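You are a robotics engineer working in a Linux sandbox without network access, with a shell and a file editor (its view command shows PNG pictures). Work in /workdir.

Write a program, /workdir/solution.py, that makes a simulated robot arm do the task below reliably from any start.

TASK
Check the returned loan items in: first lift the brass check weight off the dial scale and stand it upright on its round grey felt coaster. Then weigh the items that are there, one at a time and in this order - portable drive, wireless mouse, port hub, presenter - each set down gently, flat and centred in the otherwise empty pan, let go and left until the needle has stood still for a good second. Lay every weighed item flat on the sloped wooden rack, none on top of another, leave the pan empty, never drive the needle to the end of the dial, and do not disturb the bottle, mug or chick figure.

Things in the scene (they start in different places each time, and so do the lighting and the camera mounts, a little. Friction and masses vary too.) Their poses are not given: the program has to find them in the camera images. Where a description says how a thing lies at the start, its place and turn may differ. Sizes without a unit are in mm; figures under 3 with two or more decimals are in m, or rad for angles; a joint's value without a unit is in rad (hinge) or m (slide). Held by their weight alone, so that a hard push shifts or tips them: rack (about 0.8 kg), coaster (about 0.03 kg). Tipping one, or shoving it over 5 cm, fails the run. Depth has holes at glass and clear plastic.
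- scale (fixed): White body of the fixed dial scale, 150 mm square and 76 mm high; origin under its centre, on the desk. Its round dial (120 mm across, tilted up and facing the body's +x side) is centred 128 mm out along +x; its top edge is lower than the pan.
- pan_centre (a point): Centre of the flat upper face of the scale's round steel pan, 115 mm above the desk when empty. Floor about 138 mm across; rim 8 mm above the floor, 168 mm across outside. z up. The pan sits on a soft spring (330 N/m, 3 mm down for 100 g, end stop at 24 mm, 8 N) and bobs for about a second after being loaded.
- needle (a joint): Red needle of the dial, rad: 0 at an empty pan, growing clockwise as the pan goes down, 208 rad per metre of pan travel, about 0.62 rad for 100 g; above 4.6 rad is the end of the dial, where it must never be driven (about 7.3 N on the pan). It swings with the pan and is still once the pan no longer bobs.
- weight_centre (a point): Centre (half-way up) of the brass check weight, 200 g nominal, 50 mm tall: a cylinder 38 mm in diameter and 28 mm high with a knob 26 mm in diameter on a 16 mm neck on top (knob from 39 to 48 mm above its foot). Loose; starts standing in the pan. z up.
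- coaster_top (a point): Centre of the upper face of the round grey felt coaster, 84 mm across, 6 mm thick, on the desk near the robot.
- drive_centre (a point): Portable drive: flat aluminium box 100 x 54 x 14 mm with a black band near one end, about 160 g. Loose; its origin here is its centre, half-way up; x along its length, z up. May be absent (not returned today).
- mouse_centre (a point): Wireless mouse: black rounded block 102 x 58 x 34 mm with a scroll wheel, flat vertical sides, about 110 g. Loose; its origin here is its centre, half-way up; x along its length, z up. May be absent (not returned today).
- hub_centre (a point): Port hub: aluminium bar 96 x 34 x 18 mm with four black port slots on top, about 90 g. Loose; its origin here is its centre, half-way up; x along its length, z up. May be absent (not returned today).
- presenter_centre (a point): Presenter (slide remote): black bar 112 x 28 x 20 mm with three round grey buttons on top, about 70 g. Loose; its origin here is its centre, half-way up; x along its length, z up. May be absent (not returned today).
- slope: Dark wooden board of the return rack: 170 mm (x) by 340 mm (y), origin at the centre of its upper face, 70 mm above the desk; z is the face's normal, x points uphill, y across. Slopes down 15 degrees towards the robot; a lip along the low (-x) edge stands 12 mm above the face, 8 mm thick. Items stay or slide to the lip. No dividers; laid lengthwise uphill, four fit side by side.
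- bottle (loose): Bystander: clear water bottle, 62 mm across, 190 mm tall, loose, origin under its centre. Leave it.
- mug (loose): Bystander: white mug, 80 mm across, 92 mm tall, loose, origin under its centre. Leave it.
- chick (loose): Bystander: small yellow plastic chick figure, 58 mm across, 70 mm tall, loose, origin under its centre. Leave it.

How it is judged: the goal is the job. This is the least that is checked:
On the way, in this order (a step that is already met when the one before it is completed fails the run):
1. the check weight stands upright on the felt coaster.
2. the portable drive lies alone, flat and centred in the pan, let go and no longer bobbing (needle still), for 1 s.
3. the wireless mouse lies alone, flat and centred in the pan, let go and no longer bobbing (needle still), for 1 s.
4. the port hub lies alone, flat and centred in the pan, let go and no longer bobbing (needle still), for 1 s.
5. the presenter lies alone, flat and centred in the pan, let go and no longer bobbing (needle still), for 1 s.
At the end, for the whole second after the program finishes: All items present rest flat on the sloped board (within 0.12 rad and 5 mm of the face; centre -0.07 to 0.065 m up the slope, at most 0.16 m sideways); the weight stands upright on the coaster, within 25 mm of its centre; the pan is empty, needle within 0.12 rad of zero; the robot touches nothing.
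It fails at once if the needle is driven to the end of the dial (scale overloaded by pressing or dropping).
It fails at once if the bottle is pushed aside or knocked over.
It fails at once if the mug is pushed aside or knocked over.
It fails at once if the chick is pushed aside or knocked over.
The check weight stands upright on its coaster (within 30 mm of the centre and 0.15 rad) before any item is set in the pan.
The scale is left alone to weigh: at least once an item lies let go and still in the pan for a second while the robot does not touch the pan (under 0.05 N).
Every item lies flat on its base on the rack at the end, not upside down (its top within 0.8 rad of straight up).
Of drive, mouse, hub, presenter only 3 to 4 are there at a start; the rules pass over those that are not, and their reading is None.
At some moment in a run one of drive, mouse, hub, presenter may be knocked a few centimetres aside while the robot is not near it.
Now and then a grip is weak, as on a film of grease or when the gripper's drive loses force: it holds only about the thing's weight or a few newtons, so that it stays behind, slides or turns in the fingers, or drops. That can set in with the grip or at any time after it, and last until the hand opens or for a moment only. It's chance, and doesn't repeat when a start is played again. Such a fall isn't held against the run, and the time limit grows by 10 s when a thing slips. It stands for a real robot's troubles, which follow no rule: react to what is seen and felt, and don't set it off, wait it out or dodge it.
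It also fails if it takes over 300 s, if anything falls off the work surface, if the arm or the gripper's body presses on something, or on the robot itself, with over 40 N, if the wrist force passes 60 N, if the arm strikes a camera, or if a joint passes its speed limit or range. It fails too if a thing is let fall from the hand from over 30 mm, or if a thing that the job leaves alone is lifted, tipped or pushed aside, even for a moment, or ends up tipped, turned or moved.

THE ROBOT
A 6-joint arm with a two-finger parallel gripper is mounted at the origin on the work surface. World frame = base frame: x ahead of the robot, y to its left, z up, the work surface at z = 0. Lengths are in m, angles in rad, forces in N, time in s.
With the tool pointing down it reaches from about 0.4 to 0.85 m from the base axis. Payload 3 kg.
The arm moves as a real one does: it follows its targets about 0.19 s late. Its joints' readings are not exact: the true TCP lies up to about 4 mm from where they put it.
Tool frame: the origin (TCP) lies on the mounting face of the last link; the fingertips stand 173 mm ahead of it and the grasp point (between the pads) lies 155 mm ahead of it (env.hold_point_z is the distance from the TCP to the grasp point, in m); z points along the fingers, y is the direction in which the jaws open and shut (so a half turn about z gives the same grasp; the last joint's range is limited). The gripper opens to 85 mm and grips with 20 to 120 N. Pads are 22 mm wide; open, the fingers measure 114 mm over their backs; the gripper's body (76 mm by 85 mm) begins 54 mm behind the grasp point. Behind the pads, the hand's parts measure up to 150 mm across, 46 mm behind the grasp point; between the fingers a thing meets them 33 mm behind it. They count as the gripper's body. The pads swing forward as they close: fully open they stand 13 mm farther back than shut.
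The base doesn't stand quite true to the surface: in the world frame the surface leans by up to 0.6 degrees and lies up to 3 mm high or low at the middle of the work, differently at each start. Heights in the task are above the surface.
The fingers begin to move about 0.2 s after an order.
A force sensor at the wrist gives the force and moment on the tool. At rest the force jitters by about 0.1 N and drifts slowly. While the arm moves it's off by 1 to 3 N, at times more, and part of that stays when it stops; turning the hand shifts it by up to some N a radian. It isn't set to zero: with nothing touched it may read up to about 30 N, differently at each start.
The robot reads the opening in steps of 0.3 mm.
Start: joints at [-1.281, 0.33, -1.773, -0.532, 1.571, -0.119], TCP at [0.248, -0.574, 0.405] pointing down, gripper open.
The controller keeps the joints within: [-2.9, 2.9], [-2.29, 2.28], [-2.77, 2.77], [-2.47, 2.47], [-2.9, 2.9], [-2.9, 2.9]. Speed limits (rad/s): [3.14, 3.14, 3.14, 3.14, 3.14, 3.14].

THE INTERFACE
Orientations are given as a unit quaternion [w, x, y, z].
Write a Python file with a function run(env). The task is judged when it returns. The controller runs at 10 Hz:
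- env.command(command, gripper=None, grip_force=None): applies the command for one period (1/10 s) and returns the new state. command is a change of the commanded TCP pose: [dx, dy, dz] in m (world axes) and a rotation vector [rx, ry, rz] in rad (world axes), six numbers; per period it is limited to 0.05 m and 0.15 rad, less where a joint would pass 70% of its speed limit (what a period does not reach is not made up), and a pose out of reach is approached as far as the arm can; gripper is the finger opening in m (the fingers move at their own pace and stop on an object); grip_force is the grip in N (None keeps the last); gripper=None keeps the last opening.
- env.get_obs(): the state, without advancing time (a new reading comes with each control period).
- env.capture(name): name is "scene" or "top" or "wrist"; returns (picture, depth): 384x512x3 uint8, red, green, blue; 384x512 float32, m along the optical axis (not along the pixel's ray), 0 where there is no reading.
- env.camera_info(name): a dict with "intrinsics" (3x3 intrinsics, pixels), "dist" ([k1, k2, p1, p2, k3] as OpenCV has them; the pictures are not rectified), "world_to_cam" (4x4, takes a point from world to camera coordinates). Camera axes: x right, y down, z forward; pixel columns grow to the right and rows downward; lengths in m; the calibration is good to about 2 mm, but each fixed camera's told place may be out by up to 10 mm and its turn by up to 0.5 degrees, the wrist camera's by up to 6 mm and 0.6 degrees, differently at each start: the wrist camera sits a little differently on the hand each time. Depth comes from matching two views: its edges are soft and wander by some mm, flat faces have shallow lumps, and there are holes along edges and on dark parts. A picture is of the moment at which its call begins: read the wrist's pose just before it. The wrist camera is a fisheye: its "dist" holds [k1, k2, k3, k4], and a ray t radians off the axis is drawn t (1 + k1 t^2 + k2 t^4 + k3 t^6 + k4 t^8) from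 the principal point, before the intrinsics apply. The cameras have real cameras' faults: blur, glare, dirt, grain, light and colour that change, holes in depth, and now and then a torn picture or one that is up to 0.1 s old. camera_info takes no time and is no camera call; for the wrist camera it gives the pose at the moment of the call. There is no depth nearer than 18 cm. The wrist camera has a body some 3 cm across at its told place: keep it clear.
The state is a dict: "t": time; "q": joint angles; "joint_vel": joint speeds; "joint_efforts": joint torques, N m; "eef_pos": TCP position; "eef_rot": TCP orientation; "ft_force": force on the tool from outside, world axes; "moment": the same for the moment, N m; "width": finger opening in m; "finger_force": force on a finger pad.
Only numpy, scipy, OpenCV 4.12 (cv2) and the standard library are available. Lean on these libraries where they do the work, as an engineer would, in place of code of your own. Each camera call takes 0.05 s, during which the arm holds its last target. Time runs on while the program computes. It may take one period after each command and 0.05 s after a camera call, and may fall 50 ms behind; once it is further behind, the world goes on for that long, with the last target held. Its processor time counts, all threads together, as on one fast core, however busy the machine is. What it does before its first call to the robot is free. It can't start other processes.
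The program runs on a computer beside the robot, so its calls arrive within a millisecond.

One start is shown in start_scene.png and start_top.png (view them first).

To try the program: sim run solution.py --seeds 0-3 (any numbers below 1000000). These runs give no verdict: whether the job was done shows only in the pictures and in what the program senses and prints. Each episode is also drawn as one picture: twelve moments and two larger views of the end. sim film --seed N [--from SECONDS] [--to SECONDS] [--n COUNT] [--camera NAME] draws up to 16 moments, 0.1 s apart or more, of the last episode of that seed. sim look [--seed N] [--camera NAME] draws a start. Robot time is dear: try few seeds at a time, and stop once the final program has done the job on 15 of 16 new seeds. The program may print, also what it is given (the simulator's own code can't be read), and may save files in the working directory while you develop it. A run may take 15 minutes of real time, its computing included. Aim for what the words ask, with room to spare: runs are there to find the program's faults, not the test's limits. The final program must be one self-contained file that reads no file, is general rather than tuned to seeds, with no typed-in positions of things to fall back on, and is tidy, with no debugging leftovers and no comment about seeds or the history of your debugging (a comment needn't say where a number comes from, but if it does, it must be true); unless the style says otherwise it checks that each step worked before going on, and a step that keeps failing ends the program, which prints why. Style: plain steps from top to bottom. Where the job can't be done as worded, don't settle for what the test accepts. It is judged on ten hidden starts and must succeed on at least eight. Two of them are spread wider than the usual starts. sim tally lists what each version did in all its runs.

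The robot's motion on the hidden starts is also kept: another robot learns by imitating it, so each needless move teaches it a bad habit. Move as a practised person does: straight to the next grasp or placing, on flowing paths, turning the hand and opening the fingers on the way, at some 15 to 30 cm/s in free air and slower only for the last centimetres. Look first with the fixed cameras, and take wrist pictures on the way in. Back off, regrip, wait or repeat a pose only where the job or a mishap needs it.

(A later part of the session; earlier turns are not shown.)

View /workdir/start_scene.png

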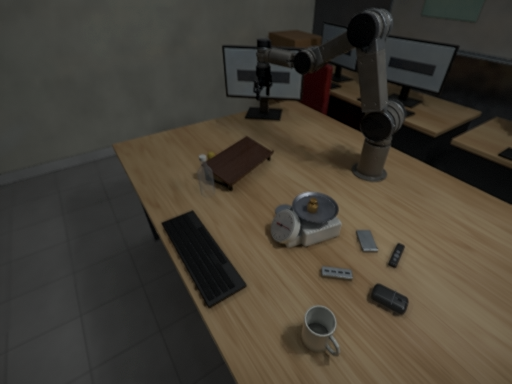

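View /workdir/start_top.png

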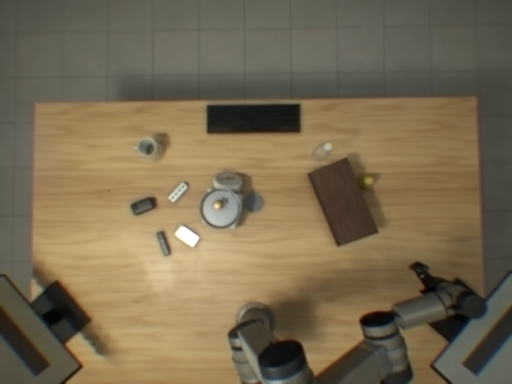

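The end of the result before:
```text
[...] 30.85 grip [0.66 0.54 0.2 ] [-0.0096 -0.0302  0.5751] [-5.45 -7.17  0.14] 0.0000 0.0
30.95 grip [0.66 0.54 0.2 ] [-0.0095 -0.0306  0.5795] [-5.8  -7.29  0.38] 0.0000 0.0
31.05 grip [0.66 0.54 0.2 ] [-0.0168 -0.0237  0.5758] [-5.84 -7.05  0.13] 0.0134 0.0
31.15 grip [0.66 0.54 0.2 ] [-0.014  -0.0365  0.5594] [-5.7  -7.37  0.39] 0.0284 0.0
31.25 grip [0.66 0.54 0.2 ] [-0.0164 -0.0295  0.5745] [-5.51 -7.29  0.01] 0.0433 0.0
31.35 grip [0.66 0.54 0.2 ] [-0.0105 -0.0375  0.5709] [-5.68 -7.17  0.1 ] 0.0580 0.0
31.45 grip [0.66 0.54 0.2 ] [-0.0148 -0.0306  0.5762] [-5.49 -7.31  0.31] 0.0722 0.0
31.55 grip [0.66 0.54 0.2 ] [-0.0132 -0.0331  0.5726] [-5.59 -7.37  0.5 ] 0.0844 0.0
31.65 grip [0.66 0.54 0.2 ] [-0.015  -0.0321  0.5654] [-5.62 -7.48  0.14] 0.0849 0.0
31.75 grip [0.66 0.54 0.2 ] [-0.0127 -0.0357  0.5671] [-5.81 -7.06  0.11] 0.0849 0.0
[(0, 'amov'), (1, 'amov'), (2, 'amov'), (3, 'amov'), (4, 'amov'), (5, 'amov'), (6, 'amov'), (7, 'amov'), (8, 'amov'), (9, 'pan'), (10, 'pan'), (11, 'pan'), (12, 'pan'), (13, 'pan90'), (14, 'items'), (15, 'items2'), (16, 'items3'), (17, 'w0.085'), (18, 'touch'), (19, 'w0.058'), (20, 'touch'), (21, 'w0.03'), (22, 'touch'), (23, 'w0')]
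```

```bash
cd /workdir; cat > v4.py <<'E'
import pickle,numpy as np,cv2
np.set_printoptions(precision=4,suppress=True,linewidth=200)
log,pics=pickle.load(open('data/p1.pkl','rb'))
def cloud(dp,info):
    K=info['intrinsics'];T=np.linalg.inv(info['world_to_cam'])
    v,u=np.mgrid[:384,:512]
    x=(u-K[0,2])/K[0,0];y=(v-K[1,2])/K[1,1];rd=np.hypot(x,y)+1e-9;t=rd.copy();k=info['dist']
    for _ in range(8): t=rd/(1+k[0]*t**2+k[1]*t**4+k[2]*t**6+k[3]*t**8)
    s=np.tan(np.minimum(t,1.3))/rd
    P=np.stack([x*s*dp,y*s*dp,dp],-1)
    return P@T[:3,:3].T+T[:3,3],t
rows=[]
for i in range(len(pics)):
    tag,c,o,info,(im,dp)=pics[i]
    if c!='wrist':continue
    P,t=cloud(dp,info)
    m=(dp>0)&(abs(P[...,2])<0.02)&(t<.9)
    if m.sum()<1000: continue
    for it in range(4):
        A=np.c_[P[m][:,:2],np.ones(m.sum())];c=np.linalg.lstsq(A,P[m][:,2],rcond=None)[0]
        h=P[...,2]-P[...,:2]@c[:2]-c[2]; m&=abs(h)<0.004
    print(i,tag,c,h[m].std(),'z under',c@np.r_[o['eef_pos'][:2],1], c@[.66,.54,1],dp[dp>0].min())
    if i in(3,9,14,15):
        hv=cv2.applyColorMap(np.clip((h+.005)/.04*255,0,255).astype(np.uint8),cv2.COLORMAP_TURBO);hv[dp==0]=0
        hv2=cv2.applyColorMap(np.clip((h-.05)/.12*255,0,255).astype(np.uint8),cv2.COLORMAP_TURBO);hv2[dp==0]=0
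        rows.append(np.hstack([im[...,::-1],hv,hv2]))
cv2.imwrite('pics/v.png',cv2.resize(np.vstack(rows),None,fx=1.25,fy=1.25))
E
python3 v4.py
```

View /workdir/pics/v.png

```text
0 amov [0.0088 0.0157 0.0061] 0.0010971712785440868 z under -0.0002858028331906865 0.020387760709488965 0.18240073
1 amov [0.0072 0.0167 0.0058] 0.00113121547958418 z under -3.45637280416344e-05 0.01957497432622129 0.18101212
2 amov [0.0051 0.0181 0.0057] 0.0011725315570194237 z under 0.00036943091638993574 0.018875660468893246 0.18126252
3 amov [0.0038 0.0186 0.0055] 0.0012031964904521315 z under 0.000601005123590217 0.01806096225454907 0.18152522
4 amov [0.0032 0.0189 0.0055] 0.0012168980361414537 z under 0.0007279524296393818 0.01783580024578783 0.18318436
5 amov [0.0016 0.0191 0.0052] 0.001228517327124412 z under 0.001078424634225565 0.016583528418975486 0.18138203
6 amov [-0.0006  0.0191  0.0047] 0.001231790604526561 z under 0.0015905401462766636 0.014632084112471999 0.18060789
7 amov [-0.0033  0.0187  0.0045] 0.0012383113358945801 z under 0.002146174350571646 0.0124056754495234 0.18047538
8 amov [-0.0054  0.0181  0.0045] 0.0012352606378265535 z under 0.0026464400242349594 0.010715867918812055 0.18187997
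9 pan [-0.0061  0.0175  0.0045] 0.001220950874048517 z under 0.0029015268622681967 0.009942782658400734 0.1810172
10 pan [-0.0061  0.0177  0.0045] 0.0012296969243257188 z under 0.00290768293813968 0.010035075088952012 0.18178974
13 pan90 [-0.0109  0.0061  0.0085] 0.0011585446755861225 z under 0.003429483434125363 0.004549637763623798 0.18046047
14 items [-0.0134  0.0105  0.008 ] 0.000981032846750619 z under 0.004512652114825475 0.0049023269307622635 0.18002181
15 items2 [-0.0135  0.0104  0.0083] 0.0008634628649746781 z under 0.00464212175956339 0.004988309635836248 0.18003112
16 items3 [-0.0139  0.009   0.0082] 0.000848002510934341 z under 0.005985576276598657 0.00394950794439097 0.18000336
17 w0.085 [-0.0137  0.0095  0.0101] 0.0008405557060234353 z under 0.006150563507735558 0.0061497411312453005 0.18000297
19 w0.058 [-0.0143  0.0083  0.0111] 0.0006175831286043374 z under 0.0061573440640961315 0.00615771609292601 0.18000022
21 w0.03 [-0.0146  0.0081  0.0114] 0.0006280346027166344 z under 0.006144159408307717 0.006144396728956599 0.18000124
23 w0 [-0.0145  0.0082  0.0113] 0.0006262053853116105 z under 0.00614836270467917 0.006148547115356803 0.18000051
```

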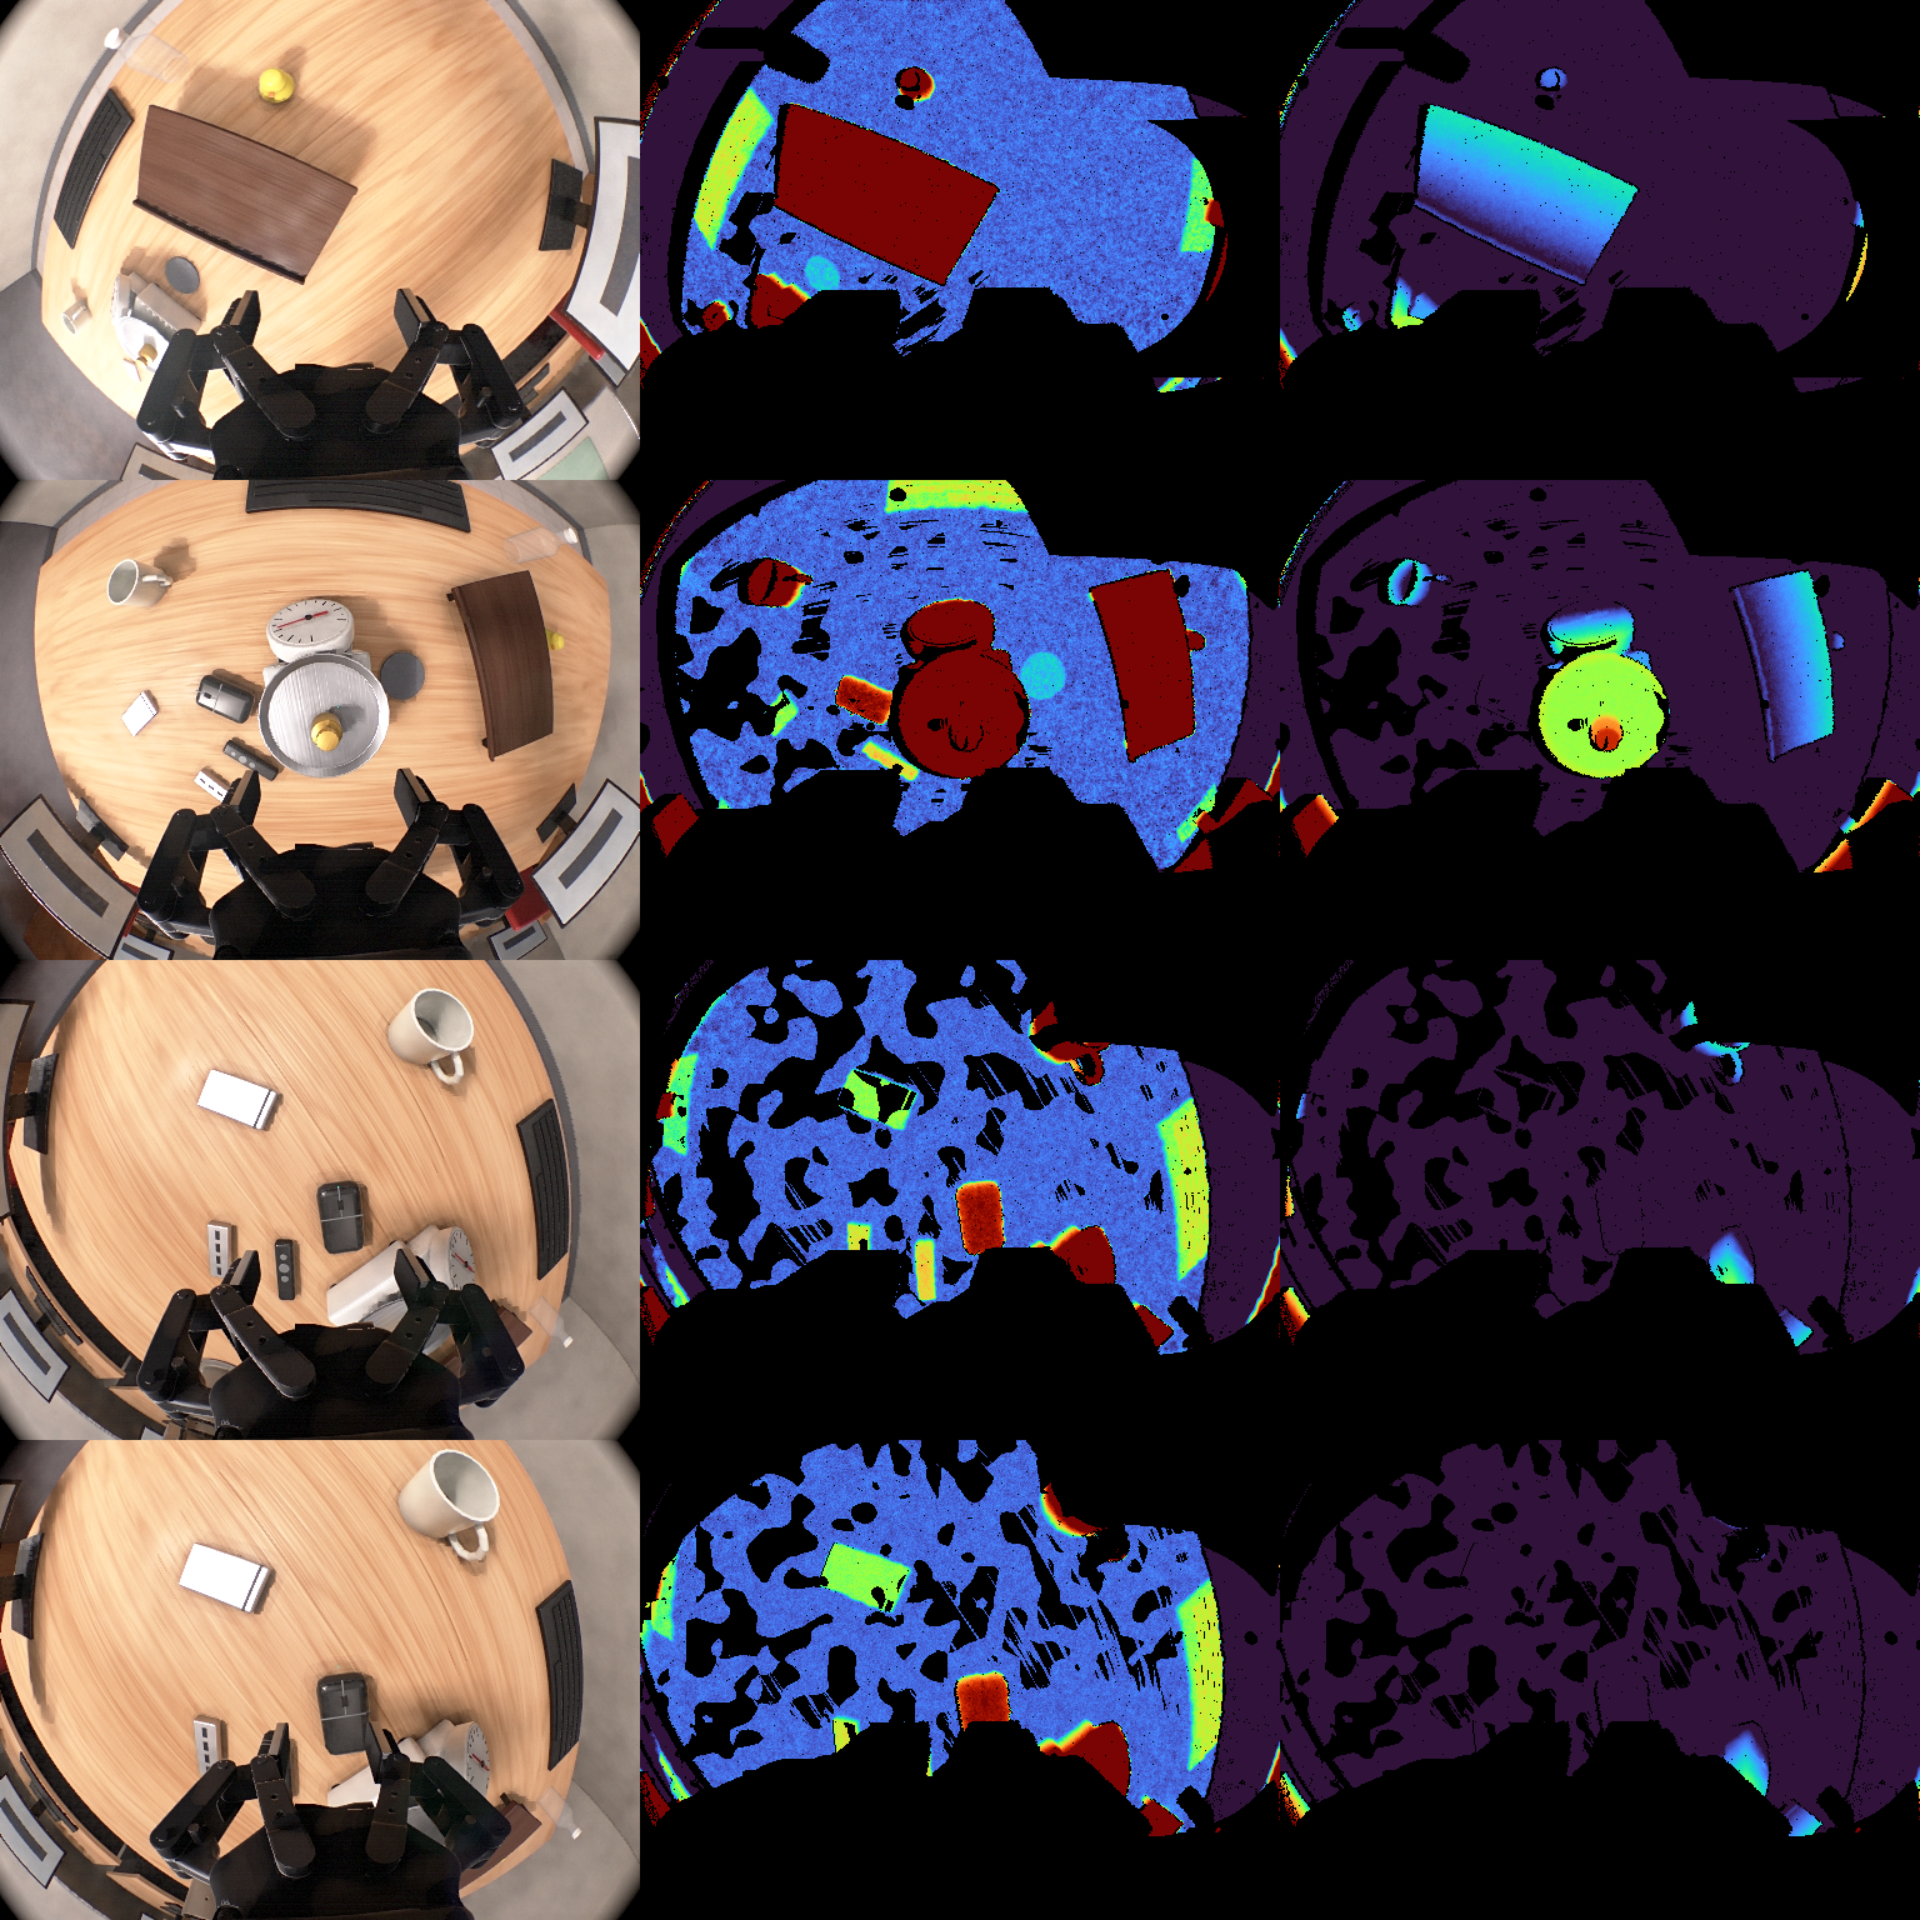

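```bash
cd /workdir; cat > v5.py <<'E'
import pickle,numpy as np,cv2
d=pickle.load(open('data/start0.pkl','rb'))
im=d['wrist'][0][0][220:384,100:420,::-1]
im=(255*(im/255.)**.6).astype(np.uint8)
big=cv2.resize(im,None,fx=6,fy=6,interpolation=cv2.INTER_CUBIC)
for u in range(100,420,10):
    x=int((u-100+.5)*6);cv2.line(big,(x,0),(x,2000),(255,200,0) if u%50 else (0,0,255),1);cv2.putText(big,str(u),(x,12),0,.4,(0,0,0))
for v in range(220,384,10):
    y=int((v-220+.5)*6);cv2.line(big,(0,y),(2000,y),(255,200,0) if v%50 else (0,0,255),1);cv2.putText(big,str(v),(0,y),0,.4,(0,0,0))
cv2.imwrite('pics/v.png',big)
E
python3 v5.py
```

View /workdir/pics/v.png

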